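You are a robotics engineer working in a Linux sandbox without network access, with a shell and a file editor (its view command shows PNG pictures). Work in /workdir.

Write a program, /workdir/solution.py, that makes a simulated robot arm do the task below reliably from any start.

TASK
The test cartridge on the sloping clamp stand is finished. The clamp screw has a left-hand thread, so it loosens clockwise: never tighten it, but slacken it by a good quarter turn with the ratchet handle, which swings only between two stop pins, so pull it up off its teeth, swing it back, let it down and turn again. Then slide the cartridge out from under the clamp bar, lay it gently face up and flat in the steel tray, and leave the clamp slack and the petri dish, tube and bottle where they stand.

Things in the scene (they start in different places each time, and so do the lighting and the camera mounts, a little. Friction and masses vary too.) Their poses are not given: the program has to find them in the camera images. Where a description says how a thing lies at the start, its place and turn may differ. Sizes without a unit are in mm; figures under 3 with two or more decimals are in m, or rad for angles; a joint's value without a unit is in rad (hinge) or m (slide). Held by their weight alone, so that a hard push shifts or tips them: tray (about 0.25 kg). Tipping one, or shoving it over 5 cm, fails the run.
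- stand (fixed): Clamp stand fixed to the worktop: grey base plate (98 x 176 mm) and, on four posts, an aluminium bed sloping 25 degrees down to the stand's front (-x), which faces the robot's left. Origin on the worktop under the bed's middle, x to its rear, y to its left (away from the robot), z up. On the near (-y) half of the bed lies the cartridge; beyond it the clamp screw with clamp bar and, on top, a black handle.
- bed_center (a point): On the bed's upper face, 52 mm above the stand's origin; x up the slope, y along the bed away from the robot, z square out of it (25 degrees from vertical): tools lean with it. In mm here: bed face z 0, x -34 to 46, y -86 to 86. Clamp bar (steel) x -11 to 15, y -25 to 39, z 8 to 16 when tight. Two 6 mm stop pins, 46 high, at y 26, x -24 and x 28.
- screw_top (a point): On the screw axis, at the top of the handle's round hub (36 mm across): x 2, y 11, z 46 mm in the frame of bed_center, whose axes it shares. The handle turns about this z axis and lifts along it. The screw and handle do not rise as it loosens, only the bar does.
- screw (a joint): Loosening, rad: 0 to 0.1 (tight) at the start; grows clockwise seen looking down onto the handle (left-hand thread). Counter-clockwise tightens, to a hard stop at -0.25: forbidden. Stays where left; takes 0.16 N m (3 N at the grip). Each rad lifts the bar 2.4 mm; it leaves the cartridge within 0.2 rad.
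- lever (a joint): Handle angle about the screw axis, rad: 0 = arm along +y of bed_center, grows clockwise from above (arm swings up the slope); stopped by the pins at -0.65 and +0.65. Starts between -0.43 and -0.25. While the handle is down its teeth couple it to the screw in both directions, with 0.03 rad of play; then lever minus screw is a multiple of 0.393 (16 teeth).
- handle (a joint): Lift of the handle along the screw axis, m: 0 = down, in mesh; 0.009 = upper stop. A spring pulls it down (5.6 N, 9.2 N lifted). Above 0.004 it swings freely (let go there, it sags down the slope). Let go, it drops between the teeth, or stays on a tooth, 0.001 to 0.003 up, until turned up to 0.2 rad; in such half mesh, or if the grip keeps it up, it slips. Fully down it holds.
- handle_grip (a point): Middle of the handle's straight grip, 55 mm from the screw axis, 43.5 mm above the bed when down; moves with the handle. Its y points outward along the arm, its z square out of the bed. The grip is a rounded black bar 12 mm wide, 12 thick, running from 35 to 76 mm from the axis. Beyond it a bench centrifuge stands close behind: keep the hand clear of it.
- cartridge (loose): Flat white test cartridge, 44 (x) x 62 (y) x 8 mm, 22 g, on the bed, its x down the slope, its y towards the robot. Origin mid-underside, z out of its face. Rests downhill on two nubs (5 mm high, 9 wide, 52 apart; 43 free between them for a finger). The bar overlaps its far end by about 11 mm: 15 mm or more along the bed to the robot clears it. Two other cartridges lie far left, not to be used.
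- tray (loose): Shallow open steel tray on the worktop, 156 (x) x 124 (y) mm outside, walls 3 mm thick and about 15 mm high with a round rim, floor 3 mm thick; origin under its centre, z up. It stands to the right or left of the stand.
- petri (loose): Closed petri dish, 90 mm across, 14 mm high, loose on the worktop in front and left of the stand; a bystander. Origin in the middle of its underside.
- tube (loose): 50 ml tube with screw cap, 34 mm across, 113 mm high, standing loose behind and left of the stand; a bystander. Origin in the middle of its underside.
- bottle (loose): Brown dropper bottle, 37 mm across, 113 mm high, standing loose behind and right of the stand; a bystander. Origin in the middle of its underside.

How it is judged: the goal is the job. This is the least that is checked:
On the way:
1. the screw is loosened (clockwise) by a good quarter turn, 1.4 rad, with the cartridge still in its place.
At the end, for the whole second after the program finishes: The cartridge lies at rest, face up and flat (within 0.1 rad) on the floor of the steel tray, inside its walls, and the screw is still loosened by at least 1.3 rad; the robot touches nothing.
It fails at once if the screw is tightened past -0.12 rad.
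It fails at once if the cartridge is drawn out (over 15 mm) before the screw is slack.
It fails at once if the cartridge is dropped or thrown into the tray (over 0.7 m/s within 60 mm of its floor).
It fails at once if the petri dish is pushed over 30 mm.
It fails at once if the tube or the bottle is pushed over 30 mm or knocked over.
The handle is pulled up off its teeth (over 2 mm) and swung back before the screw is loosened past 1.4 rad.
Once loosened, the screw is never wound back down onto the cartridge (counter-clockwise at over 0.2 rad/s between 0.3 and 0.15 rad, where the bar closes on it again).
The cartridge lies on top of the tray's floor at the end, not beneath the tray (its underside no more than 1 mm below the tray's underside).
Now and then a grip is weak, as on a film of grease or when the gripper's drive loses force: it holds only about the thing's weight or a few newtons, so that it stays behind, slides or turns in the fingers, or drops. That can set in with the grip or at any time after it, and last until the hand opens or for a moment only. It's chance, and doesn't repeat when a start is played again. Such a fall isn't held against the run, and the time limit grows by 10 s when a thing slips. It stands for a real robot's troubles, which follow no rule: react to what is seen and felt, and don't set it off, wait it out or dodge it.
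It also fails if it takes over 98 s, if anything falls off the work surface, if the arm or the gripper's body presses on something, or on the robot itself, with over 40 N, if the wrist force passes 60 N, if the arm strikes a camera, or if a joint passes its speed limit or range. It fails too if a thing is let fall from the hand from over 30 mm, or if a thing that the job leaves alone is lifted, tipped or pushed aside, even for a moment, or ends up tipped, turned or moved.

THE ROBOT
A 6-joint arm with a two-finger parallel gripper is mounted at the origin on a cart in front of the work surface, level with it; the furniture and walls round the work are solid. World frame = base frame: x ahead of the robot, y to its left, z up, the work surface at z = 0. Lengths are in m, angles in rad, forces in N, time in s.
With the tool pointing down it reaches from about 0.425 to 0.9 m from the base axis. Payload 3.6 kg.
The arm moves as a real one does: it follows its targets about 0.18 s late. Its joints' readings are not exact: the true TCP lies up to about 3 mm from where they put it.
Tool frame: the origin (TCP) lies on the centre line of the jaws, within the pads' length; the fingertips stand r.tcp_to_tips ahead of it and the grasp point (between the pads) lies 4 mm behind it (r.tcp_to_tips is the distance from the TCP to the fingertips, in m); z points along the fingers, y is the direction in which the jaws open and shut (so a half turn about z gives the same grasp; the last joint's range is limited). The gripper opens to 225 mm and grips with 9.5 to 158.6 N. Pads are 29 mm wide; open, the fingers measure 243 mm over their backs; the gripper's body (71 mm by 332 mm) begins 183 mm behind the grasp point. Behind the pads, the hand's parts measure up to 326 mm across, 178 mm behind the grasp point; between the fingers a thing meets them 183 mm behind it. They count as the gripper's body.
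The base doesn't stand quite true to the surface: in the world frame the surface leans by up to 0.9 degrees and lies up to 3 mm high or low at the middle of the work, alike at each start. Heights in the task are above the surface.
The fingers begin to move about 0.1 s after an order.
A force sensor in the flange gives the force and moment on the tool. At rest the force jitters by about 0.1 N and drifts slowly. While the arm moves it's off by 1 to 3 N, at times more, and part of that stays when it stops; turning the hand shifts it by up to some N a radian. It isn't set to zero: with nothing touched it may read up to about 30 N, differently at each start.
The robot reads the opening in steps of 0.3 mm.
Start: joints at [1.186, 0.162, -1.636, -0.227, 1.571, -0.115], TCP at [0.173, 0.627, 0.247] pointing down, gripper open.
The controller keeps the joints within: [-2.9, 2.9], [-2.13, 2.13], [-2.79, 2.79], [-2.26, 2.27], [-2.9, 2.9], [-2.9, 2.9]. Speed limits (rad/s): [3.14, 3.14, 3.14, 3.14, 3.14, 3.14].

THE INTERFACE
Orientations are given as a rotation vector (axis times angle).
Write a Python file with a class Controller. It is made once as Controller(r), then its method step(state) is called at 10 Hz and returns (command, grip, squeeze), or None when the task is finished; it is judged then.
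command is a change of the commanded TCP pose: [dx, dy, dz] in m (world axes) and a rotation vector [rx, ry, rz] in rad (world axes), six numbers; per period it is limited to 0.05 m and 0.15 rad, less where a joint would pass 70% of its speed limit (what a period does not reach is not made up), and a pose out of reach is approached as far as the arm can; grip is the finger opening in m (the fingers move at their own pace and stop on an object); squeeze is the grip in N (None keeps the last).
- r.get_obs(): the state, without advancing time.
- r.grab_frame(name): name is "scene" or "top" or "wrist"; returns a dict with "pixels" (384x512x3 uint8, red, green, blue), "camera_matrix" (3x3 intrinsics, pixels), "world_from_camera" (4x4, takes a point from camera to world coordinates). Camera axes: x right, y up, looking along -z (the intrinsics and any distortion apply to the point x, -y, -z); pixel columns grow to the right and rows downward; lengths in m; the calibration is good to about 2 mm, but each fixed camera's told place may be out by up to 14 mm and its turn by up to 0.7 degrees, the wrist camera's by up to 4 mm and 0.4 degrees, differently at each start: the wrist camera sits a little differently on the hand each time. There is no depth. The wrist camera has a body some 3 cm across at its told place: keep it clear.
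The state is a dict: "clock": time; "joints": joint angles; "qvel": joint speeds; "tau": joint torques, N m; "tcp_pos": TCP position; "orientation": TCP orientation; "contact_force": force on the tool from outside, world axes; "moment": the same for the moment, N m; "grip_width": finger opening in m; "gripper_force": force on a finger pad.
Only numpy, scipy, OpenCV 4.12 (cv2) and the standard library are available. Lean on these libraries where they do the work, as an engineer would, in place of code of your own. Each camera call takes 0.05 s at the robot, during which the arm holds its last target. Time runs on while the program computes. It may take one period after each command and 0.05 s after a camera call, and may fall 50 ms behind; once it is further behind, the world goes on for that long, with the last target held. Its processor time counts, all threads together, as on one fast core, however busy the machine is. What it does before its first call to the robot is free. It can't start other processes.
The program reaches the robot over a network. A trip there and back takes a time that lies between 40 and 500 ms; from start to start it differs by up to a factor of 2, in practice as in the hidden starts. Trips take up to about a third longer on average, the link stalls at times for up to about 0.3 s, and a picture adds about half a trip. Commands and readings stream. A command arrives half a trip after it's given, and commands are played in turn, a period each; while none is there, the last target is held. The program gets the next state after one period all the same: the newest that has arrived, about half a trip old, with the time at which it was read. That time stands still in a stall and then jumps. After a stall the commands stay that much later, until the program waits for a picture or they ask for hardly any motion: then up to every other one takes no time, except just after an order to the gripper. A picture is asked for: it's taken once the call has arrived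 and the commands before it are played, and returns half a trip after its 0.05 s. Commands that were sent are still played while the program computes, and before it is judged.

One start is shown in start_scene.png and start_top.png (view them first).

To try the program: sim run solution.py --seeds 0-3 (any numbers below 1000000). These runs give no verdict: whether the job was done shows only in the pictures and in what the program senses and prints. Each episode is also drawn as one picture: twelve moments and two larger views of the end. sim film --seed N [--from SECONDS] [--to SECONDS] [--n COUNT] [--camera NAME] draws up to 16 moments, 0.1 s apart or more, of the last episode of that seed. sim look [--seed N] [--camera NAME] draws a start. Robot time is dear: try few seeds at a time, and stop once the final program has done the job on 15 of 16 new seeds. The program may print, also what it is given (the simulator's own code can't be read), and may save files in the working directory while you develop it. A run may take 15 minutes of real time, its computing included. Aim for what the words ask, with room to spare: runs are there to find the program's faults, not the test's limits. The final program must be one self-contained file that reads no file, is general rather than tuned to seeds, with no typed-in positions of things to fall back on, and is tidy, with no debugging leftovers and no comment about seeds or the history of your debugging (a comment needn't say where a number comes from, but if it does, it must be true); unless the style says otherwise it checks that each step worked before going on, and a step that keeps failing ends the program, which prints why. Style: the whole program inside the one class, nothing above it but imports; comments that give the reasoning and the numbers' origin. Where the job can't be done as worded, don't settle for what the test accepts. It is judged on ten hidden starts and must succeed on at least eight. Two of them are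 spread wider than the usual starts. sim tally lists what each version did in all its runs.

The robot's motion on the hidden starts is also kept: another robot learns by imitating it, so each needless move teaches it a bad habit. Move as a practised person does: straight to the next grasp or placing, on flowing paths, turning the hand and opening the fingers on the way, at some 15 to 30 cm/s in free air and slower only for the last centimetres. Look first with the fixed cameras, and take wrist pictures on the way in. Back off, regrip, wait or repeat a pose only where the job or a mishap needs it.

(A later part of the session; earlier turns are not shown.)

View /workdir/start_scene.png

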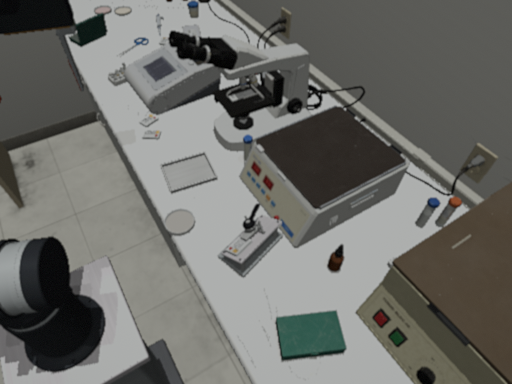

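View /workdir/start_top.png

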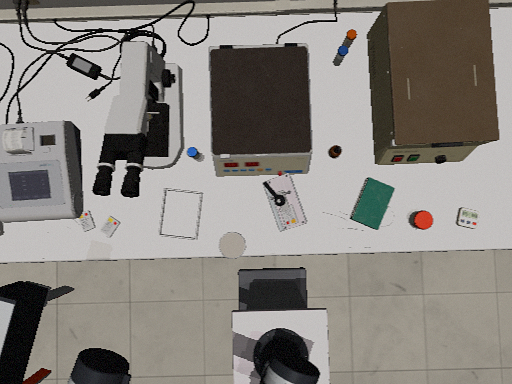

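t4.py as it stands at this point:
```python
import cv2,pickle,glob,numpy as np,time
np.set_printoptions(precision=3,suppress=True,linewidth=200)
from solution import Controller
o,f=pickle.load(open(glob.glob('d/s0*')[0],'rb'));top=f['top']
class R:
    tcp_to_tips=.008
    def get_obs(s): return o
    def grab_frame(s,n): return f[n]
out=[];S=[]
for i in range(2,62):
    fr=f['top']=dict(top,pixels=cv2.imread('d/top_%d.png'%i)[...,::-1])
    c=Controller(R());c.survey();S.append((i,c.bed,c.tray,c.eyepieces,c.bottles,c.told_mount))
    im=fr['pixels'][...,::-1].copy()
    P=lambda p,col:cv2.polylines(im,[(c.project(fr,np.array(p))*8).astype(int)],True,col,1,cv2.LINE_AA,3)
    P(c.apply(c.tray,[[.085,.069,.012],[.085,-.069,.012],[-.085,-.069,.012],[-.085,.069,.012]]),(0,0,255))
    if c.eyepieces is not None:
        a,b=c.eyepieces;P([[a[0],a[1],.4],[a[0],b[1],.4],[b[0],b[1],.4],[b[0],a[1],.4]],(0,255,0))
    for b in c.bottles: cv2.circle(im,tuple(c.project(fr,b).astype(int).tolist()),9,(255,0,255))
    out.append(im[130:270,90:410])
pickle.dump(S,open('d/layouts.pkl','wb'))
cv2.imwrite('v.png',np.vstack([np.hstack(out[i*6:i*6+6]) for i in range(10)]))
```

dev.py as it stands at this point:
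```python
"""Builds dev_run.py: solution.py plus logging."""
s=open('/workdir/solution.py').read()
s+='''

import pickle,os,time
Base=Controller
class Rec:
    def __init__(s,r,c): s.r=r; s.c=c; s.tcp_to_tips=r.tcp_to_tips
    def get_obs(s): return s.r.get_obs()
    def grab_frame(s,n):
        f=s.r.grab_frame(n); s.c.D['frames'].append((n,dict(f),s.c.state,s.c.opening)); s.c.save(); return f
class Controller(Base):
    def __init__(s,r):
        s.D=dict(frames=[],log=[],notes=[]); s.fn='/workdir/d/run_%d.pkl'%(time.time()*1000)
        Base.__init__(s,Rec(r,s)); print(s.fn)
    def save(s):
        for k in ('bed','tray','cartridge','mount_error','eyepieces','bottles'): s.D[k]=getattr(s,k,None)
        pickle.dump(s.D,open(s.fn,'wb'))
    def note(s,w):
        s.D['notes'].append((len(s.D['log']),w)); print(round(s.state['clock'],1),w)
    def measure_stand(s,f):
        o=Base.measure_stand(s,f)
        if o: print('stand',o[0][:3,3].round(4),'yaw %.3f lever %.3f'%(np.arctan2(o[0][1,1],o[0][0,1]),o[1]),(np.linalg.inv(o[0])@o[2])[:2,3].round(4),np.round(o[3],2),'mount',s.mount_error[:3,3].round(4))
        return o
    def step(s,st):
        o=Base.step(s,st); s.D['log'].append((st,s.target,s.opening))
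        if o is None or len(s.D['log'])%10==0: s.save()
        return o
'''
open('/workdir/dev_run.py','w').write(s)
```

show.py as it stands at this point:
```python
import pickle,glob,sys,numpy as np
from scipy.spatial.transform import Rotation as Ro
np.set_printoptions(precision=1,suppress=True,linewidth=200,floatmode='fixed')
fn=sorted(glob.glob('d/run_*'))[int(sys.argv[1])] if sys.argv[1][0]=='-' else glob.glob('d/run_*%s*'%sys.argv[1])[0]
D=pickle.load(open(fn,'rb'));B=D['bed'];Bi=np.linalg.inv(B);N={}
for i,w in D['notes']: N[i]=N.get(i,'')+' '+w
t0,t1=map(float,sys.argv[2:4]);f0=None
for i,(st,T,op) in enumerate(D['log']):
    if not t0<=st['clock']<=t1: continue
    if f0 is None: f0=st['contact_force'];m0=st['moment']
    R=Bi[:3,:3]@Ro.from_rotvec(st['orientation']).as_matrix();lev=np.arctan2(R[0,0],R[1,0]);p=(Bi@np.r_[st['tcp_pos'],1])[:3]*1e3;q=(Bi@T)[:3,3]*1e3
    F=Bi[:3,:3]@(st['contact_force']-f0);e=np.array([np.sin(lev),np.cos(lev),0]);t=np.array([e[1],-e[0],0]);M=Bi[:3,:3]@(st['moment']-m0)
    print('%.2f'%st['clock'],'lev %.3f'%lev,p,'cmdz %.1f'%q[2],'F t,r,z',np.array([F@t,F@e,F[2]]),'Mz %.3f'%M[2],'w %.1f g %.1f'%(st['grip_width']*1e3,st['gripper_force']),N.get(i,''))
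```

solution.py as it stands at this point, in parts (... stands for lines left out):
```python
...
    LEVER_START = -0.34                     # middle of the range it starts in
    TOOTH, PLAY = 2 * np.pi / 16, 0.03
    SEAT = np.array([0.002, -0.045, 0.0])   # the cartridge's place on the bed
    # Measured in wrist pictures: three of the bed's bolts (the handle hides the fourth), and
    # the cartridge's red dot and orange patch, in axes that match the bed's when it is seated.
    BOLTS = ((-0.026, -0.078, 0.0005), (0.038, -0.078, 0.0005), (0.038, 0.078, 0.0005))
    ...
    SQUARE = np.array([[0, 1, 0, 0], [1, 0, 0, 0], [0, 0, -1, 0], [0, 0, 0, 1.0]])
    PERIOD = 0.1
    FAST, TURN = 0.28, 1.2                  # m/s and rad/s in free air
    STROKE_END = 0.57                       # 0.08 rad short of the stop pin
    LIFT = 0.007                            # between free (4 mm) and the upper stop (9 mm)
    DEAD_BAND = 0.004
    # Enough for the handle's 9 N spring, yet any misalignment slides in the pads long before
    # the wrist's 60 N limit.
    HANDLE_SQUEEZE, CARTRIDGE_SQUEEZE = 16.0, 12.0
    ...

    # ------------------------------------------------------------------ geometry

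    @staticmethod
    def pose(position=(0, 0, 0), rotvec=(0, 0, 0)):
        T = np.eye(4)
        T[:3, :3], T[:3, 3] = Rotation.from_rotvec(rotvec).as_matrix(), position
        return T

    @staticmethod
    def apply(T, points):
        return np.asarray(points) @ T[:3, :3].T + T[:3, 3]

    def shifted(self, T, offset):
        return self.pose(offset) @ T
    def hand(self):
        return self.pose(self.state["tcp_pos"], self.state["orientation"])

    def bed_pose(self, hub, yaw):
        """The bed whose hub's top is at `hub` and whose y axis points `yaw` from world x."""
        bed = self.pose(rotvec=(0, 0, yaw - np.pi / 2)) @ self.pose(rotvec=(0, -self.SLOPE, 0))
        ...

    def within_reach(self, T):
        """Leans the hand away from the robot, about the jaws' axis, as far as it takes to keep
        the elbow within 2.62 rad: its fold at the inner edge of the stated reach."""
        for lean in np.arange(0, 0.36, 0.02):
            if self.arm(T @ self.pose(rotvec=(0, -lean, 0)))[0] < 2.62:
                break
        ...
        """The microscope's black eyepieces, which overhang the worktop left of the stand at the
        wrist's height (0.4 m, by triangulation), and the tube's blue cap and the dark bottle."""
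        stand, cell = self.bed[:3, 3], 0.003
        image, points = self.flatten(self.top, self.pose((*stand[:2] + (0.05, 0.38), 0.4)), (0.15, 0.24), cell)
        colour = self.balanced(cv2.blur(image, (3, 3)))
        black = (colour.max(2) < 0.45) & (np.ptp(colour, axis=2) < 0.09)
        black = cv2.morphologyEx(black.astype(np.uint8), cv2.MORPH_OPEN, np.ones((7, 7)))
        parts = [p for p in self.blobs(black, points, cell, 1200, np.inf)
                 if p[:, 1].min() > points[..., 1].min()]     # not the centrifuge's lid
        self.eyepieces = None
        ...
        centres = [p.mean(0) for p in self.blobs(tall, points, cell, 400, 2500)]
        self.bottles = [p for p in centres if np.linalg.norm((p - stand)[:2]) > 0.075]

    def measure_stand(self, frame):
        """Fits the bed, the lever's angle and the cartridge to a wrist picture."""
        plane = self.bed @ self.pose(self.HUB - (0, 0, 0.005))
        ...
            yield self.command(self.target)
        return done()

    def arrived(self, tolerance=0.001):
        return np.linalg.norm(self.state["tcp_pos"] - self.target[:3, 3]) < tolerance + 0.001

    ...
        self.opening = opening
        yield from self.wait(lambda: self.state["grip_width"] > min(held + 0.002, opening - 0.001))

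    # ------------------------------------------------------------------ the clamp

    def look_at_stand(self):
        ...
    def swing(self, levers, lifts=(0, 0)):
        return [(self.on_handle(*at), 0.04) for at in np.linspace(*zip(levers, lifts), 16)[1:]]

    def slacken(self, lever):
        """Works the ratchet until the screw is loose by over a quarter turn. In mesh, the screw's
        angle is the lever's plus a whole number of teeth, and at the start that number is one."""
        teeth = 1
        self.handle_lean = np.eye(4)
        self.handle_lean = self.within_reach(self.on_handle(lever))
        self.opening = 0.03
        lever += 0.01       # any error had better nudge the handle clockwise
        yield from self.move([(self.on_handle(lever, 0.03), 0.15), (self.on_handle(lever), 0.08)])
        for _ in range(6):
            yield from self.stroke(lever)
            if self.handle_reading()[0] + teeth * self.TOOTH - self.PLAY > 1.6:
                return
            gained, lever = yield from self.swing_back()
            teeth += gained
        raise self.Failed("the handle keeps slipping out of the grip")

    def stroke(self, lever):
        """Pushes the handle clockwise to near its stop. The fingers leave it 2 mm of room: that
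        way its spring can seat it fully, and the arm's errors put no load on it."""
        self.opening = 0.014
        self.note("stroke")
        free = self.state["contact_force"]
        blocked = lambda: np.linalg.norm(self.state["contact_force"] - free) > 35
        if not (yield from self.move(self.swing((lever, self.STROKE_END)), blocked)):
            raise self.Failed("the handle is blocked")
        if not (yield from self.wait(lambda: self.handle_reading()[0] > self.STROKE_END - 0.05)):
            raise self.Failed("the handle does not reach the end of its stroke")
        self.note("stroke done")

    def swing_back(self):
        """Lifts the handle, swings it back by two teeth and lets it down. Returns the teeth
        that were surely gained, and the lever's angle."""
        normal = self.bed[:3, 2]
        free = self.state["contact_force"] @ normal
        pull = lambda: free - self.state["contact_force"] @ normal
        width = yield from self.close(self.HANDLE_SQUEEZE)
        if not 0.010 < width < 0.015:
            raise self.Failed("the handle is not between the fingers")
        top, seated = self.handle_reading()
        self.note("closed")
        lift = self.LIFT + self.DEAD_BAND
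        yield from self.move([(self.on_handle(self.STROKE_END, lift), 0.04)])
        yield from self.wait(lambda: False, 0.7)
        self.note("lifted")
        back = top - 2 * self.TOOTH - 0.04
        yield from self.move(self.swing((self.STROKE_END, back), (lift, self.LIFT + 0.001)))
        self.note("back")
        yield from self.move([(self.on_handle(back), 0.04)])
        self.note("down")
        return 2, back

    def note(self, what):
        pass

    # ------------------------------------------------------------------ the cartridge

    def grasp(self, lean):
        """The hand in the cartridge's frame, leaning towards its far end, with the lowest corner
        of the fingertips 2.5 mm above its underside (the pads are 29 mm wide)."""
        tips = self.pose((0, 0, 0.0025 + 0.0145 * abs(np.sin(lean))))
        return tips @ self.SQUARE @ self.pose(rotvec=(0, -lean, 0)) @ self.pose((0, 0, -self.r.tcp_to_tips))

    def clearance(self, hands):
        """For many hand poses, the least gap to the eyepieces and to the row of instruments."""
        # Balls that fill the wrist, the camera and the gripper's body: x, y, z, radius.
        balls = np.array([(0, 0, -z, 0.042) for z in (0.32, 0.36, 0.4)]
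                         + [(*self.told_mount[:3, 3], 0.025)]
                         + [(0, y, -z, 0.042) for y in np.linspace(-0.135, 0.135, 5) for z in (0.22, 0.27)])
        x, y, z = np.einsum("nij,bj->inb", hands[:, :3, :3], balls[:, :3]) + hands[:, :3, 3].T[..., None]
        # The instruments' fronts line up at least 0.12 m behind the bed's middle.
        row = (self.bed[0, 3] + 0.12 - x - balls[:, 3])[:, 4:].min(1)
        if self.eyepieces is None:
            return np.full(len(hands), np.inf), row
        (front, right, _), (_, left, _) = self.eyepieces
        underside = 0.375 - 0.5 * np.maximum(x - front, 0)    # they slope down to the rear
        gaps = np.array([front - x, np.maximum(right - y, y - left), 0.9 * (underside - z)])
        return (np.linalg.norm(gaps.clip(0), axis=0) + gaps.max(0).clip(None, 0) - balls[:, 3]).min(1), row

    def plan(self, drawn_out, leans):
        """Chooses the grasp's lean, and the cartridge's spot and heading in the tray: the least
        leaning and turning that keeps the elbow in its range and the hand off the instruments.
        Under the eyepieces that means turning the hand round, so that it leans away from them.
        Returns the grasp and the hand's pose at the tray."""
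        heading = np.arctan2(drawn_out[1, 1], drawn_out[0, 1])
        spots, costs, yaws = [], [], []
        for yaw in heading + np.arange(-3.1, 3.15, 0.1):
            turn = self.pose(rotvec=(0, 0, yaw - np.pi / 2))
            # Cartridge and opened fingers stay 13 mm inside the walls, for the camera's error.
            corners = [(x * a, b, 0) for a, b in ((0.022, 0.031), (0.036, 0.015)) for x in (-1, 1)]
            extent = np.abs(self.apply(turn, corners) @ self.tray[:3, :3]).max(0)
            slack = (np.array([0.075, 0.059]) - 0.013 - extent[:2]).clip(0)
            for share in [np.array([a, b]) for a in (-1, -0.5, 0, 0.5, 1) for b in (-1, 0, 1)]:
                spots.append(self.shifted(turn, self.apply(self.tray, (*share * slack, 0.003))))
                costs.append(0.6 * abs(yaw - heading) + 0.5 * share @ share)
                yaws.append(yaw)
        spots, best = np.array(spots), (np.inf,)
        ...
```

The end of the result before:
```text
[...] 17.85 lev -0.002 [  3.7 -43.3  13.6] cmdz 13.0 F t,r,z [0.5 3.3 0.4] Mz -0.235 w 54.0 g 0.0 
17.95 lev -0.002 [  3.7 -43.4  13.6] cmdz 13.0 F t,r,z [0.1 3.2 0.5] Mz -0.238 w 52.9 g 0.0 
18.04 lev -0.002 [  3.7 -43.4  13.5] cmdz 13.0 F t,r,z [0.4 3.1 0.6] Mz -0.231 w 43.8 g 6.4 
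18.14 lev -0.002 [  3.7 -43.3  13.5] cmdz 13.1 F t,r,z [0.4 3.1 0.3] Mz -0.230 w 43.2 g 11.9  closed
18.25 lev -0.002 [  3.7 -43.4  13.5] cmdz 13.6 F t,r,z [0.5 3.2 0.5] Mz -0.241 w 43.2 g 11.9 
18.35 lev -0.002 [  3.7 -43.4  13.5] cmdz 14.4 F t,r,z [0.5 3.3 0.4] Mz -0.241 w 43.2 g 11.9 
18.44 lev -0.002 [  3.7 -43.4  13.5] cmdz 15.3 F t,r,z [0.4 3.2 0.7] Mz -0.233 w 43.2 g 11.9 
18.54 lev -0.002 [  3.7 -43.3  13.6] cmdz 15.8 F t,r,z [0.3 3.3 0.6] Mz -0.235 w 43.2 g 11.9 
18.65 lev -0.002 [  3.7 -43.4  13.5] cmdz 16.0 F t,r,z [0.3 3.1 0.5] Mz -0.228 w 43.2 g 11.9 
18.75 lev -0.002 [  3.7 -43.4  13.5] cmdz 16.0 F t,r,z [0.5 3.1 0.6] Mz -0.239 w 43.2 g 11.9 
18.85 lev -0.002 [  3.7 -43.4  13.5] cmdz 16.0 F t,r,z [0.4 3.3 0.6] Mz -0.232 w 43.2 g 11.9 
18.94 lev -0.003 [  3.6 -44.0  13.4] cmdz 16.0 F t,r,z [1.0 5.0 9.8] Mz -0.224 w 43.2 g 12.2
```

```bash
cd /workdir; python3 - <<'E'
s=open('solution.py').read()
def cut(a,b,new):
    global s
    i=s.index(a);j=s.index(b,i) if b else len(s);s=s[:i]+new+s[j:]
cut('    LIFT = 0.007','    # Enough for the handle','')
cut('    def arrived','    # ------------------------------------------------------------------ the clamp','''    def arrived(self):
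        return np.linalg.norm(self.state["tcp_pos"] - self.target[:3, 3]) < 0.0025

    def close(self, squeeze):
        """Shuts the fingers and returns the width at which they came to rest."""
        before, widths = self.opening, {}
        self.opening, self.squeeze = 0.0, squeeze

        def resting():
            widths[self.state["clock"]] = self.state["grip_width"]
            last = list(widths.values())[-2:]
            still = len(last) == 2 and np.ptp(last) < 0.0004 and last[1] < before - 0.001
            return still or self.state["gripper_force"] > 0.8 * squeeze

        yield from self.wait(resting)
        return self.state["grip_width"]

    def release(self, opening):
        held = self.state["grip_width"]
        self.opening = opening
        yield self.command(self.target)
        yield from self.wait(lambda: self.state["grip_width"] > min(held + 0.002, opening - 0.001))

''')
cut('    def slacken','    def note','''    def slacken(self, lever):
        """Works the ratchet until the screw is loose by over a quarter turn. In mesh, the screw's
        angle is the lever's plus a whole number of teeth, and at the start that number is one."""
        self.handle_lean = np.eye(4)
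        self.handle_lean = self.within_reach(self.on_handle(lever))
        self.opening = 0.03
        lever += 0.01       # any error had better nudge the handle clockwise
        yield from self.move([(self.on_handle(lever, 0.03), 0.15), (self.on_handle(lever), 0.08)])
        levers, pushes, axial = yield from self.stroke(lever)
        drive = np.median(pushes[levers > 0.3])
        if drive < 0.4:
            raise self.Failed("the handle turns without driving the screw")
        teeth = 1
        for _ in range(6):
            swung, lever = yield from self.swing_back(np.median(axial))
            levers, pushes, _ = yield from self.stroke(lever)
            # Only the unbroken run of driving force at the stroke's end has turned the screw.
            caught = max([lever, *levers[pushes < 0.4 * drive]])
            teeth += min(int(swung / self.TOOTH), int((self.STROKE_END - caught) / self.TOOTH + 0.4))
            self.note("teeth %d swung %.2f caught %.2f drive %.1f" % (teeth, swung, caught, drive))
            if levers[-1] + teeth * self.TOOTH - self.PLAY > 1.6:
                return
        raise self.Failed("the handle keeps slipping, in the fingers or over its teeth")

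    def stroke(self, lever):
        """Pushes the handle clockwise to near its stop. The fingers leave it 2 mm of room: that
        way its spring can seat it fully, and the arm's errors put no load on it. Returns, along
        the way, the lever's angle, the force on the pads and the force along the screw."""
        self.opening = 0.014
        self.note("stroke")
        record, before = [], self.state["contact_force"]

        def take_reading():
            lag = max(self.state["grip_width"] - 0.012, 0) / 2 / 0.053
            record.append((self.handle_reading()[0] - lag, self.state["gripper_force"],
                           self.state["contact_force"] @ self.bed[:3, 2]))
            if np.linalg.norm(self.state["contact_force"] - before) > 45:
                raise self.Failed("the handle is blocked")

        def at_end():
            take_reading()
            return self.handle_reading()[0] > self.STROKE_END - 0.04

        yield from self.move(self.swing((lever, self.STROKE_END)), take_reading)
        if not (yield from self.wait(at_end)):
            raise self.Failed("the handle does not reach the end of its stroke")
        return np.transpose(record)

    def swing_back(self, unloaded):
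        """Lifts the handle, swings it back by two teeth and lets it down. `unloaded` is the force
        read along the screw with nothing held. Returns the angle through which the handle was
        surely off its teeth, and the lever's angle."""
        width = yield from self.close(self.HANDLE_SQUEEZE)
        if not 0.010 < width < 0.016:
            raise self.Failed("the handle is not between the fingers")
        self.note("closed")
        seated = self.handle_reading()[1]
        # The spring pulls with 7 to 9 N once the teeth are clear; a weak grip holds a few N.
        spring = lambda: unloaded - self.state["contact_force"] @ self.bed[:3, 2]
        risen = lambda: self.handle_reading()[1] > seated + 0.0055
        # Under load, friction in its joints leaves the arm some 2.5 mm short; as the swing
        # begins it makes that up, so the height is then eased to 7 mm.
        for lift in (0.0095, 0.0115, 0.0135):
            yield from self.move([(self.on_handle(self.STROKE_END, lift), 0.04)])
            if (yield from self.wait(risen, 1.2)):
                break
        self.note("lifted %.1f" % spring())
        # Swung too little, the teeth land on the flank that they ride over; swung up to 0.2 rad
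        # too far, they drop in as the next stroke begins.
        back = self.STROKE_END - 2 * self.TOOTH - 0.13
        off_teeth, doubts = self.STROKE_END, set()

        def dropped():
            nonlocal off_teeth
            if spring() < 4.5:
                doubts.add(self.state["clock"])
            else:
                doubts.clear()
                off_teeth = self.handle_reading()[0]
            return len(doubts) > 1

        if risen() and spring() > 5.5 and (yield from self.move(
                self.swing((self.STROKE_END, back), (lift, 0.007)), dropped)):
            # The last readings come too late to act on; the next stroke shows what was gained.
            self.note("back")
            yield from self.move([(self.on_handle(back), 0.04)])
            return self.STROKE_END - back, back
        print("The handle slipped in the fingers; taking hold again.")
        yield from self.release(0.024)
        yield from self.wait(lambda: np.abs(self.state["qvel"][5]) < 0.05)
        lever = min(self.handle_reading()[0], self.STROKE_END)
        yield from self.move([(self.on_handle(lever), 0.04)])
        return max(self.STROKE_END - off_teeth, 0), lever

''')
cut('    def plan(',None,'''    def plan(self, lying):
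        """Chooses the grasp, and the cartridge's spot and heading in the tray: the least leaning
        and turning that keeps the joints in range and the hand off the instruments. Under the
        eyepieces that means turning the hand round, so that it leans away from them. `lying` is
        where the cartridge is lifted from. Returns the grasp, the hand's pose at the tray and
        the turn about the vertical on the way there."""
        heading = self.heading(lying @ self.SQUARE)
        spots, costs, turns = [], [], []
        for turn in np.arange(-3.1, 3.15, 0.1):
            flat = self.pose(rotvec=(0, 0, heading + turn - np.pi / 2))
            # Cartridge and opened fingers stay 13 mm inside the walls, for the camera's error.
            corners = [(x * a, b, 0) for a, b in ((0.022, 0.031), (0.036, 0.015)) for x in (-1, 1)]
            extent = np.abs(self.apply(flat, corners) @ self.tray[:3, :3]).max(0)
            room = (self.TRAY_INSIDE - 0.013 - extent[:2]).clip(0)
            for share in [np.array([a, b]) for a in (-1, -0.5, 0, 0.5, 1) for b in (-1, 0, 1)]:
                spots.append(self.shifted(flat, self.apply(self.tray, (*share * room, self.TRAY_FLOOR))))
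                costs.append(0.6 * abs(turn) + 0.3 * share @ share)
                turns.append(turn)
        spots, costs, turns, best = np.array(spots), np.array(costs), np.array(turns), (np.inf,)
        for lean in np.arange(-0.3, 0.31, 0.03):
            grasp = self.grasp(lean)
            hands = spots @ grasp
            wound = np.abs(self.arm(hands)[1] - heading - turns)    # the last joint's angle
            cost = (costs + 8 * abs(lean) + 100 * (wound > 2.65)
                    + self.awkwardness(hands) + self.awkwardness(lying[None] @ grasp))
            if cost.min() < best[0]:
                best = (cost.min(), grasp, hands[cost.argmin()], turns[cost.argmin()])
        return best[1:]

    def awkwardness(self, hands):
        """Penalties for a folded elbow, for less than 25 mm from the eyepieces, here or 30 mm
        higher, and for reaching over the instruments."""
        gap, row = self.clearance(hands)
        gap = np.minimum(gap, self.clearance(self.shifted(hands, (0, 0, 0.03)))[0])
        return 60 * (self.arm(hands)[0] - self.FOLD).clip(0) + 400 * (0.025 - gap).clip(0) + 40 * (-row).clip(0)

    def carry_legs(self, start, place, turn):
        """A straight flight to the tray, as low as the stand and the bottles allow, so that a
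        slip is only a short fall. A big turn is done early, away from the instruments."""
        share = np.linspace(0, 1, 13)
        points = np.linspace(start[:3, 3], place[:3, 3], len(share))
        need = np.full(len(share), place[2, 3] + 0.03)
        x, y, _ = (self.apply(np.linalg.inv(self.bed), np.c_[points[:, :2], 0 * share + self.bed[2, 3]])).T
        need[(x > 0.01) & (x < 0.09) & (np.abs(y) < 0.13)] = self.bed[2, 3] + 0.06    # the bed's high edge
        need[(np.abs(x) < 0.08) & (y > -0.035) & (y < 0.14)] = self.bed[2, 3] + 0.105    # the handle
        for bottle in self.bottles:
            need[np.linalg.norm((points - bottle)[:, :2], axis=1) < 0.07] = self.tray[2, 3] + 0.15
        need[0] = start[2, 3]
        apart = np.linalg.norm(points[:, None, :2] - points[:, :2], axis=2)
        points[:, 2] = (need - 0.45 * apart).max(1)
        tilts = Slerp([0, 1], Rotation.from_matrix(
            [start[:3, :3], (self.pose(rotvec=(0, 0, -turn)) @ place)[:3, :3]]))
        legs = []
        for point, done in zip(points[1:], np.minimum(share[1:] / (0.5 if abs(turn) > 1 else 0.7), 1)):
            turned = Rotation.from_rotvec((0, 0, turn * done)) * tilts(done)
            legs.append((self.pose(point, turned.as_rotvec()), 0.22))
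        return legs + [(self.shifted(place, (0, 0, 0.02)), 0.15), (self.shifted(place, (0, 0, 0.005)), 0.07)]

    def pick(self, approach):
        """Grasps the cartridge after the `approach` legs and carries it to just over the tray's
        floor. Returns the hand's pose for laying it down, or None if it is not in the hand."""
        def offset(x, y, z):
            return self.shifted(self.cartridge, self.cartridge[:3, :3] @ (x, y, z))

        on_bed = self.apply(np.linalg.inv(self.bed), self.cartridge[:3, 3])
        clamped = abs(on_bed[2]) < 0.005 and np.linalg.norm(on_bed - self.SEAT) < 0.02
        grasp, place, turn = self.plan(offset(0.01, -0.022, 0) if clamped else self.cartridge)
        self.note("plan lean %.2f turn %.1f" % (np.arcsin(-grasp[1, 2]), turn))
        # On the bed, 1 mm uphill, so that the fingers do not press it against the nubs.
        side = 0.001 if clamped else 0
        self.opening = self.CARTRIDGE_OPENING if clamped else 0.06
        yield from self.move(approach + [(offset(side, 0, 0.055) @ grasp, 0.2), (offset(side, 0, 0.012) @ grasp, 0.12),
                                         (offset(side, 0, 0) @ grasp, 0.04)])
        yield from self.wait(self.arrived, 1.5)
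        self.note("at cartridge")
        yield from self.close(self.CARTRIDGE_SQUEEZE)
        self.note("closed")
        lost = lambda: not 0.038 < self.state["grip_width"] < 0.052
        if lost():
            return None
        if clamped:
            # Lifted within the 4 mm that the bar has risen, and moved uphill so that the lower
            # finger clears the nub; then 22 mm along the bed, out from under the bar.
            way = [((side, 0, 0.0025), 0.01), ((0.011, -0.003, 0.0025), 0.035),
                   ((0.011, -0.022, 0.0025), 0.05), ((0.008, -0.025, 0.035), 0.1)]
        else:
            way = [((0, 0, 0.035), 0.1)]
        legs = [(offset(*to) @ grasp, speed) for to, speed in way]
        held = yield from self.move(legs + self.carry_legs(legs[-1][0], place, turn), lost)
        return place if held else None

    def lay_down(self, place):
        """Lowers the cartridge until it touches the tray's floor, and lets go. The pads would
        give for 3 mm before the fingertips touch, which covers the readings' delay."""
        self.note("over tray")
        forces = [self.state["contact_force"][2]]

        def touched():
            forces.append(self.state["contact_force"][2])
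            return forces[-1] > np.median(forces) + 3.5 or self.state["grip_width"] < 0.038

        yield from self.move([(self.shifted(place, (0, 0, -0.001)), 0.005),
                              (self.shifted(place, (0, 0, -0.006)), 0.003)], touched)
        self.note("touched %s" % (self.state["tcp_pos"] - place[:3, 3]))
        # The commands have run ahead of the reading: take the excess back.
        excess = np.clip(self.state["tcp_pos"][2] - self.target[2, 3], 0, 0.003)
        yield self.command(self.shifted(self.target, (0, 0, excess)))
        yield from self.release(self.CARTRIDGE_OPENING)
        yield from self.move([(self.shifted(place, (0, 0, 0.03)), 0.1)])

    def in_tray(self, cartridge):
        """Whether it lies on the tray's floor, inside the walls."""
        corners = self.apply(np.linalg.inv(self.tray) @ cartridge,
                             [(x, y, 0) for x in (-0.022, 0.022) for y in (-0.031, 0.031)])
        return np.all(np.abs(corners[:, :2]) < self.TRAY_INSIDE + 0.002) and corners[:, 2].max() < 0.008

    def transfer(self):
        self.opening = 0.03
        yield self.command(self.target)
        approach = [(self.shifted(self.target, 0.035 * self.bed[:3, 2]), 0.12)]
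        for _ in range(4):
            place = yield from self.pick(approach)
            if place is not None:
                yield from self.lay_down(place)
                floor = self.tray @ self.pose((0, 0, self.TRAY_FLOOR))
                found = self.find_cartridges(self.wrist_picture(), floor, (0.09, 0.08))
                self.note("end %s" % [(np.linalg.inv(self.tray) @ T)[:3, 3] for T in found])
                if found and self.in_tray(found[0]):
                    return
            print("The cartridge is not in the hand or in the tray; looking for it.")
            self.cartridge = yield from self.search()
            if self.in_tray(self.cartridge):
                return
            approach = []
        raise self.Failed("the cartridge keeps slipping out of the fingers")

    def search(self):
        raise self.Failed("lost")
        yield
''')
s=s.replace('''    def bed_pose(''','''    @staticmethod
    def heading(hand):
        return np.arctan2(hand[1, 0], hand[0, 0])

    def bed_pose(''')
s=s.replace("< 2.62:","< self.FOLD:").replace('''keep
        the elbow within 2.62 rad: its fold at the inner edge of the stated reach."""''','''keep
        the elbow from folding too far."""''')
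s=s.replace("    STROKE_END =","    FOLD = 2.62                             # the elbow at the inner edge of the stated reach\n    STROKE_END =")
s=s.replace("    # Measured in wrist pictures","    TRAY_INSIDE, TRAY_FLOOR = np.array([0.075, 0.059]), 0.003     # half sizes; thickness\n    # Measured in wrist pictures")
s=s.replace("0.0025 + 0.0145","0.002 + 0.0145").replace("fingertips 2.5 mm above","fingertips 2 mm above")
cut('        parts = [p for p','    def measure_stand','''        # Of the black parts left of the centrifuge's lid, the microscope's head is the largest.
        parts = [p for p in self.blobs(black, points, cell, 1200, np.inf)
                 if points[..., 1].min() < p[:, 1].min() and p[:, 1].max() < points[..., 1].max()]
        self.eyepieces = None
        if parts:
            head = np.vstack([p for p in parts if abs(p[:, 1].mean() - max(parts, key=len)[:, 1].mean()) < 0.08])
            tips = head[head[:, 0] < head[:, 0].min() + 0.05]
            self.eyepieces = np.array([tips.min(0), tips.max(0)])
        image, points = self.flatten(self.top, self.pose((*stand[:2], 0.08)), (0.25, 0.45), cell)
        red, green, blue = np.moveaxis(self.balanced(cv2.blur(image, (2, 2))), 2, 0)
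        tall = ((green < 0.42) & (green < red + 0.03)) | (blue > 1.4 * red + 0.1) & (blue > 1.2 * green)
        tall = cv2.morphologyEx(tall.astype(np.uint8), cv2.MORPH_OPEN, np.ones((6, 6)))
        centres = [p.mean(0) for p in self.blobs(tall, points, cell, 400, 3000)]
        self.bottles = [p for p in centres if np.linalg.norm((p - stand)[:2]) > 0.075]

''')
s=s.replace("stand[:2] + (0.05, 0.38), 0.4)), (0.15, 0.24)","stand[:2] + (0.05, 0.42), 0.4)), (0.15, 0.28)")
open('solution.py','w').write(s)
E
python3 t4.py; python3 dev.py; sim run dev_run.py --seeds 2-3; python3 show.py -2 7 16 | cut -c1-130
```

View /workdir/v.png

```text
seed 2: ran (24.06 s, 0.47 s of it while the program computed)
  peaks (forces smoothed over 0.04 s; joint_speed as a share of its limit): {'wrist_N': 27.36, 'joint_speed': 0.29}
  printed:
    /workdir/d/run_1799221055049.pkl
    stand [ 0.479  -0.0212  0.0544] yaw 0.101 lever -0.328 [ 0.0028 -0.0436] [1.   0.99 1.  ] mount [-0.0004  0.0017 -0.002 ]
    5.4 stroke
    7.8 closed
    8.7 lifted 8.3
    10.3 back
    10.8 stroke
    13.0 teeth 3 swung 0.92 caught -0.34 drive 1.4
    13.1 plan lean -0.00 turn 0.0
    15.3 at cartridge
    15.8 closed
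    19.3 over tray
    21.1 touched [ 0.00032016  0.00016904 -0.00040779]
    22.7 end [array([ 0.00044433, -0.00084952,  0.003     ])]
seed 3: ran (24.95 s, 0.81 s of it while the program computed)
  peaks (forces smoothed over 0.04 s; joint_speed as a share of its limit): {'wrist_N': 28.89, 'joint_speed': 0.36}
  printed:
    /workdir/d/run_1799221055395.pkl
    stand [0.4793 0.0293 0.0542] yaw 0.670 lever -0.352 [ 0.0029 -0.045 ] [0.94 1.   1.  ] mount [-0.0005 -0.0008 -0.0047]
    6.0 stroke
    8.4 closed
    9.2 lifted 9.2
    10.8 back
    11.3 stroke
    13.3 teeth 3 swung 0.92 caught -0.35 drive 1.5
    13.4 plan lean 0.18 turn 1.6
    15.7 at cartridge
    16.2 closed
    20.4 over tray
    22.0 touched [0.0013153  0.00099922 0.00157933]
    23.5 end [array([0.00192059, 0.00057238, 0.003     ])]
seed 2 drawn, picture: /workdir/pics/film_9_2.png
seed 3 drawn, picture: /workdir/pics/film_9_3.png
2 run
7.03 lev 0.474 [23.5 57.2 34.5] cmdz 37.5 F t,r,z [0.0 0.0 0.0] Mz 0.000 w 14.1 g 1.5 
7.12 lev 0.520 [25.6 56.1 34.5] cmdz 37.5 F t,r,z [0.7 0.8 0.0] Mz -0.007 w 14.1 g 1.4 
7.22 lev 0.547 [26.9 55.4 34.8] cmdz 37.5 F t,r,z [ 1.3 -1.8 -1.3] Mz 0.001 w 14.1 g 1.3 
7.33 lev 0.560 [27.8 55.2 35.7] cmdz 37.5 F t,r,z [ 1.8 -3.6 -1.1] Mz 0.021 w 14.1 g 1.2 
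7.42 lev 0.565 [28.4 55.4 36.7] cmdz 37.5 F t,r,z [ 1.9 -3.5 -1.0] Mz 0.025 w 14.1 g 1.2 
7.53 lev 0.568 [28.9 55.5 37.3] cmdz 37.5 F t,r,z [ 1.5 -3.5 -0.1] Mz 0.052 w 14.1 g 1.2 
7.62 lev 0.569 [29.6 55.7 37.7] cmdz 37.5 F t,r,z [ 2.0 -3.7 -0.2] Mz 0.033 w 14.1 g 1.2 
7.72 lev 0.569 [30.0 55.7 37.9] cmdz 37.5 F t,r,z [ 1.1 -4.2 -0.6] Mz 0.030 w 13.6 g 1.3 
7.82 lev 0.569 [30.5 55.5 37.9] cmdz 38.0 F t,r,z [ 4.7 -7.2  1.3] Mz 0.195 w 12.2 g 16.0  closed
7.92 lev 0.569 [30.6 55.6 37.9] cmdz 39.6 F t,r,z [ 4.6 -7.7  0.7] Mz 0.202 w 12.2 g 16.0 
8.03 lev 0.570 [30.6 55.6 37.9] cmdz 42.2 F t,r,z [ 4.6 -7.5  0.8] Mz 0.190 w 12.2 g 16.0 
8.12 lev 0.569 [30.6 55.5 37.9] cmdz 44.9 F t,r,z [ 4.4 -8.4  0.1] Mz 0.206 w 12.2 g 16.0 
8.22 lev 0.570 [30.6 55.6 38.2] cmdz 46.5 F t,r,z [  4.5 -14.1  -4.8] Mz 0.180 w 12.2 g 16.0 
8.32 lev 0.571 [30.9 55.2 38.6] cmdz 47.0 F t,r,z [ 3.4 -7.0 -5.8] Mz 0.140 w 11.9 g 15.9 
8.43 lev 0.574 [31.7 54.5 40.0] cmdz 47.0 F t,r,z [-3.6  6.5 -5.1] Mz -0.405 w 11.9 g 16.0 
8.53 lev 0.576 [32.3 54.0 41.7] cmdz 47.0 F t,r,z [-6.1  5.5 -6.1] Mz -0.538 w 12.2 g 16.1 
8.62 lev 0.576 [32.5 53.9 43.3] cmdz 47.0 F t,r,z [-5.9  4.9 -6.6] Mz -0.538 w 12.2 g 16.1 
8.72 lev 0.576 [32.6 53.8 44.3] cmdz 47.0 F t,r,z [-5.9  5.0 -7.0] Mz -0.551 w 12.2 g 16.1  lifted 8.3
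8.82 lev 0.576 [32.6 53.8 44.7] cmdz 46.9 F t,r,z [-5.9  5.5 -7.2] Mz -0.530 w 12.2 g 16.1 
8.93 lev 0.576 [32.6 53.8 44.8] cmdz 46.7 F t,r,z [-6.0  5.3 -7.2] Mz -0.538 w 12.2 g 16.1 
9.03 lev 0.576 [32.6 53.8 44.9] cmdz 46.5 F t,r,z [-5.6  5.2 -7.4] Mz -0.530 w 12.2 g 16.1 
9.12 lev 0.575 [32.4 54.0 45.2] cmdz 46.3 F t,r,z [-4.7  4.4 -7.1] Mz -0.522 w 12.2 g 16.0 
9.22 lev 0.548 [31.5 54.7 46.0] cmdz 46.1 F t,r,z [-5.6  1.9 -9.1] Mz -0.520 w 12.2 g 15.9 
9.32 lev 0.503 [29.9 55.8 47.2] cmdz 45.9 F t,r,z [-5.6 -0.4 -7.6] Mz -0.523 w 12.5 g 16.0 
9.43 lev 0.443 [27.3 57.2 47.5] cmdz 45.7 F t,r,z [-5.9  1.4 -6.9] Mz -0.505 w 12.5 g 16.0 
9.51 lev 0.388 [24.7 58.5 47.5] cmdz 45.6 F t,r,z [-4.8  2.7 -8.9] Mz -0.520 w 12.5 g 16.0 
9.62 lev 0.307 [20.9 60.1 47.5] cmdz 45.4 F t,r,z [-5.3  5.7 -7.5] Mz -0.545 w 12.7 g 16.0 
9.72 lev 0.237 [17.5 61.1 47.5] cmdz 45.2 F t,r,z [-5.8  9.3 -8.1] Mz -0.547 w 12.7 g 16.0 
9.82 lev 0.167 [14.1 62.0 47.4] cmdz 45.0 F t,r,z [-5.5 11.7 -8.6] Mz -0.503 w 12.7 g 16.0 
9.92 lev 0.103 [10.8 62.5 47.4] cmdz 44.8 F t,r,z [-4.7 13.3 -7.5] Mz -0.486 w 12.7 g 16.1 
10.03 lev 0.026 [ 7.0 62.8 47.3] cmdz 44.6 F t,r,z [-5.7 17.2 -5.8] Mz -0.451 w 13.0 g 16.0 
10.12 lev -0.044 [ 3.4 62.9 47.3] cmdz 44.5 F t,r,z [-3.7 21.4 -7.4] Mz -0.415 w 13.0 g 15.9 
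10.22 lev -0.115 [-0.3 62.8 47.3] cmdz 44.5 F t,r,z [-2.7 22.3 -7.1] Mz -0.367 w 13.0 g 15.8 
10.32 lev -0.184 [-4.1 62.6 47.5] cmdz 43.9 F t,r,z [-2.9 16.2 -8.3] Mz -0.331 w 13.0 g 15.8  back
10.43 lev -0.244 [-7.2 62.4 47.5] cmdz 42.2 F t,r,z [-4.5  5.8 -7.7] Mz -0.309 w 13.0 g 15.9 
10.53 lev -0.288 [-9.2 62.2 47.6] cmdz 39.8 F t,r,z [-6.3 -2.5 -7.9] Mz -0.346 w 13.0 g 16.1 
10.62 lev -0.314 [-10.7  61.9  47.2] cmdz 38.1 F t,r,z [-5.2 -3.9 -6.9] Mz -0.331 w 13.0 g 16.1 
10.72 lev -0.329 [-12.1  61.4  46.1] cmdz 37.5 F t,r,z [-3.8  0.7 -6.3] Mz -0.242 w 12.7 g 15.9 
10.82 lev -0.337 [-13.1  61.2  44.3] cmdz 37.5 F t,r,z [-1.3 -3.1 -6.1] Mz -0.127 w 12.5 g 15.7  stroke
10.92 lev -0.341 [-14.1  60.9  42.0] cmdz 37.5 F t,r,z [-0.2 -6.0 -5.0] Mz -0.085 w 12.2 g 16.1 
11.03 lev -0.344 [-15.1  60.8  39.9] cmdz 37.5 F t,r,z [ 1.2 -7.7 -4.5] Mz -0.010 w 11.9 g 16.1 
11.12 lev -0.345 [-15.5  60.9  39.0] cmdz 37.5 F t,r,z [-0.8 -3.0  0.6] Mz 0.073 w 12.5 g 0.0 
11.22 lev -0.343 [-15.3  62.1  39.6] cmdz 37.5 F t,r,z [ 2.5 -3.5  2.0] Mz 0.080 w 13.9 g 0.1 
11.32 lev -0.318 [-15.0  62.1  39.4] cmdz 37.5 F t,r,z [ 1.3 -3.6  2.3] Mz 0.051 w 14.1 g 0.2 
11.43 lev -0.269 [-13.1  62.0  38.5] cmdz 37.5 F t,r,z [ 0.6 -1.6  3.3] Mz 0.070 w 14.1 g 0.7 
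11.52 lev -0.215 [-11.3  61.8  37.5] cmdz 37.5 F t,r,z [-1.0 -0.8  3.0] Mz 0.089 w 14.1 g 1.4 
11.62 lev -0.145 [-8.4 61.5 36.2] cmdz 37.5 F t,r,z [-0.9 -0.4  3.4] Mz 0.071 w 14.1 g 1.5 
11.72 lev -0.077 [-5.5 61.3 34.9] cmdz 37.5 F t,r,z [-0.3  1.2  7.1] Mz 0.094 w 14.1 g 3.1 
11.82 lev -0.007 [-2.1 61.6 34.6] cmdz 37.5 F t,r,z [1.7 0.8 7.8] Mz 0.126 w 14.1 g 4.3 
11.93 lev 0.064 [ 1.5 61.9 34.7] cmdz 37.5 F t,r,z [ 1.2 -1.7  6.1] Mz 0.117 w 14.1 g 3.8 
12.03 lev 0.134 [ 5.2 62.0 35.0] cmdz 37.5 F t,r,z [ 1.5 -9.5  1.5] Mz 0.125 w 14.1 g 3.1 
12.12 lev 0.199 [ 8.7 62.1 35.3] cmdz 37.5 F t,r,z [ 0.9 -6.7 -0.5] Mz 0.076 w 14.1 g 2.6 
12.22 lev 0.270 [12.3 61.4 35.5] cmdz 37.5 F t,r,z [ 1.6 -2.2  0.2] Mz 0.088 w 14.1 g 2.7 
12.32 lev 0.346 [16.1 60.3 35.6] cmdz 37.5 F t,r,z [ 0.9 -0.0  0.5] Mz 0.066 w 14.1 g 2.6 
12.42 lev 0.410 [19.2 59.3 35.8] cmdz 37.5 F t,r,z [ 1.0 -0.3  0.2] Mz 0.050 w 14.1 g 2.6 
12.53 lev 0.476 [22.4 58.0 35.9] cmdz 37.5 F t,r,z [ 1.9  1.3 -1.6] Mz 0.045 w 14.1 g 2.5 
12.62 lev 0.520 [24.4 57.0 35.9] cmdz 37.5 F t,r,z [ 2.5  1.0 -0.8] Mz 0.025 w 14.1 g 2.3 
12.72 lev 0.546 [25.9 56.2 36.1] cmdz 37.5 F t,r,z [ 1.3  0.1 -0.9] Mz 0.038 w 14.1 g 1.4 
12.82 lev 0.559 [27.2 55.8 36.6] cmdz 37.5 F t,r,z [ 1.4 -3.1 -0.5] Mz 0.033 w 14.1 g 1.3 
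12.93 lev 0.565 [28.1 55.7 37.2] cmdz 37.5 F t,r,z [ 1.8 -3.9 -0.6] Mz 0.034 w 14.1 g 1.2 
13.02 lev 0.567 [29.1 55.8 37.7] cmdz 37.5 F t,r,z [ 1.8 -4.0 -0.0] Mz 0.042 w 14.1 g 1.2  teeth 3 swung 0.92 caught -0.34 drive 1
13.12 lev 0.569 [29.8 56.0 38.0] cmdz 39.5 F t,r,z [ 1.6 -4.0 -0.0] Mz 0.037 w 14.1 g 1.2  plan lean -0.00 turn 0.0
13.22 lev 0.570 [30.2 56.0 38.1] cmdz 45.3 F t,r,z [ 1.8 -4.2 -0.1] Mz 0.042 w 14.1 g 1.2 
13.32 lev 0.570 [30.4 56.0 38.2] cmdz 55.1 F t,r,z [ 2.2 -3.5  0.3] Mz 0.013 w 14.7 g 0.7 
13.42 lev 0.571 [31.4 56.1 38.5] cmdz 64.5 F t,r,z [ 4.7 -1.9  0.7] Mz -0.001 w 23.5 g 0.0 
13.53 lev 0.572 [31.9 55.6 39.4] cmdz 69.6 F t,r,z [ 3.7 -0.6  1.9] Mz 0.006 w 37.4 g 0.0 
13.62 lev 0.572 [32.0 52.2 41.0] cmdz 70.3 F t,r,z [ 5.3 -2.2 -1.3] Mz 0.001 w 50.1 g 0.0 
13.72 lev 0.570 [32.2 52.7 49.0] cmdz 68.9 F t,r,z [ 4.3 -1.6  0.4] Mz -0.002 w 53.5 g 0.0 
13.82 lev 0.561 [31.8 50.8 57.9] cmdz 67.5 F t,r,z [ 4.8 -0.0  0.7] Mz -0.050 w 54.0 g 0.0 
13.93 lev 0.521 [30.7 46.7 66.7] cmdz 64.8 F t,r,z [3.5 0.8 4.0] Mz 0.002 w 54.0 g 0.0 
14.03 lev 0.452 [28.4 37.5 72.5] cmdz 59.1 F t,r,z [ 4.4 -0.5  2.6] Mz -0.000 w 54.0 g 0.0 
14.12 lev 0.359 [24.0 21.2 72.9] cmdz 50.0 F t,r,z [ 3.3 -0.5  1.9] Mz 0.025 w 54.0 g 0.0 
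14.22 lev 0.266 [19.7  5.0 72.0] cmdz 38.8 F t,r,z [ 3.8 -3.5  1.3] Mz 0.049 w 54.0 g 0.0 
14.32 lev 0.169 [ 15.0 -13.0  69.0] cmdz 28.6 F t,r,z [ 2.3 -1.7  2.6] Mz 0.052 w 54.0 g 0.0 
14.42 lev 0.091 [ 11.1 -27.7  63.4] cmdz 21.0 F t,r,z [ 3.1 -3.7  1.6] Mz 0.055 w 54.0 g 0.0 
14.52 lev 0.043 [  8.5 -35.6  56.6] cmdz 15.9 F t,r,z [ 2.3 -4.5 -0.2] Mz 0.058 w 54.0 g 0.0 
14.61 lev 0.021 [  7.1 -38.0  50.6] cmdz 12.6 F t,r,z [ 2.6 -3.4  3.0] Mz 0.040 w 54.0 g 0.0 
14.72 lev 0.010 [  6.3 -39.3  40.6] cmdz 10.7 F t,r,z [ 2.6 -2.7  1.7] Mz 0.066 w 54.0 g 0.0 
14.82 lev 0.007 [  5.9 -39.8  31.5] cmdz 10.0 F t,r,z [ 3.0 -3.3  1.1] Mz 0.039 w 54.0 g 0.0 
14.92 lev 0.006 [  5.7 -40.0  25.6] cmdz 10.0 F t,r,z [ 2.8 -4.0  1.5] Mz 0.039 w 54.0 g 0.0 
15.03 lev 0.003 [  5.5 -40.5  19.8] cmdz 10.0 F t,r,z [ 3.6 -3.6  1.4] Mz 0.040 w 54.0 g 0.0 
15.12 lev 0.001 [  5.3 -41.6  15.5] cmdz 10.0 F t,r,z [ 3.0 -3.1  1.9] Mz 0.020 w 54.0 g 0.0 
15.22 lev 0.000 [  4.6 -42.5  12.9] cmdz 10.0 F t,r,z [ 2.8 -2.7  1.5] Mz 0.034 w 54.0 g 0.0 
15.32 lev -0.001 [  4.3 -42.9  11.6] cmdz 10.0 F t,r,z [ 2.9 -2.9  2.1] Mz 0.023 w 54.0 g 0.0  at cartridge
15.42 lev -0.001 [  4.1 -43.1  11.1] cmdz 10.0 F t,r,z [ 3.2 -2.5  1.9] Mz 0.042 w 54.0 g 0.0 
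15.53 lev -0.001 [  4.0 -43.3  10.8] cmdz 10.0 F t,r,z [ 3.2 -2.8  2.0] Mz 0.029 w 54.0 g 0.0 
15.62 lev -0.001 [  3.9 -43.3  10.7] cmdz 10.0 F t,r,z [ 2.9 -2.8  2.3] Mz 0.030 w 53.5 g 0.0 
15.72 lev -0.002 [  3.8 -43.3  10.7] cmdz 10.0 F t,r,z [ 2.6 -2.6  2.3] Mz 0.030 w 44.6 g 0.1 
15.82 lev -0.002 [  3.8 -43.4  10.6] cmdz 10.2 F t,r,z [ 2.9 -2.9  2.7] Mz 0.049 w 43.8 g 12.0  closed
15.92 lev -0.002 [  3.8 -43.4  10.6] cmdz 10.6 F t,r,z [ 2.9 -3.2  3.0] Mz 0.024 w 43.8 g 12.0
```

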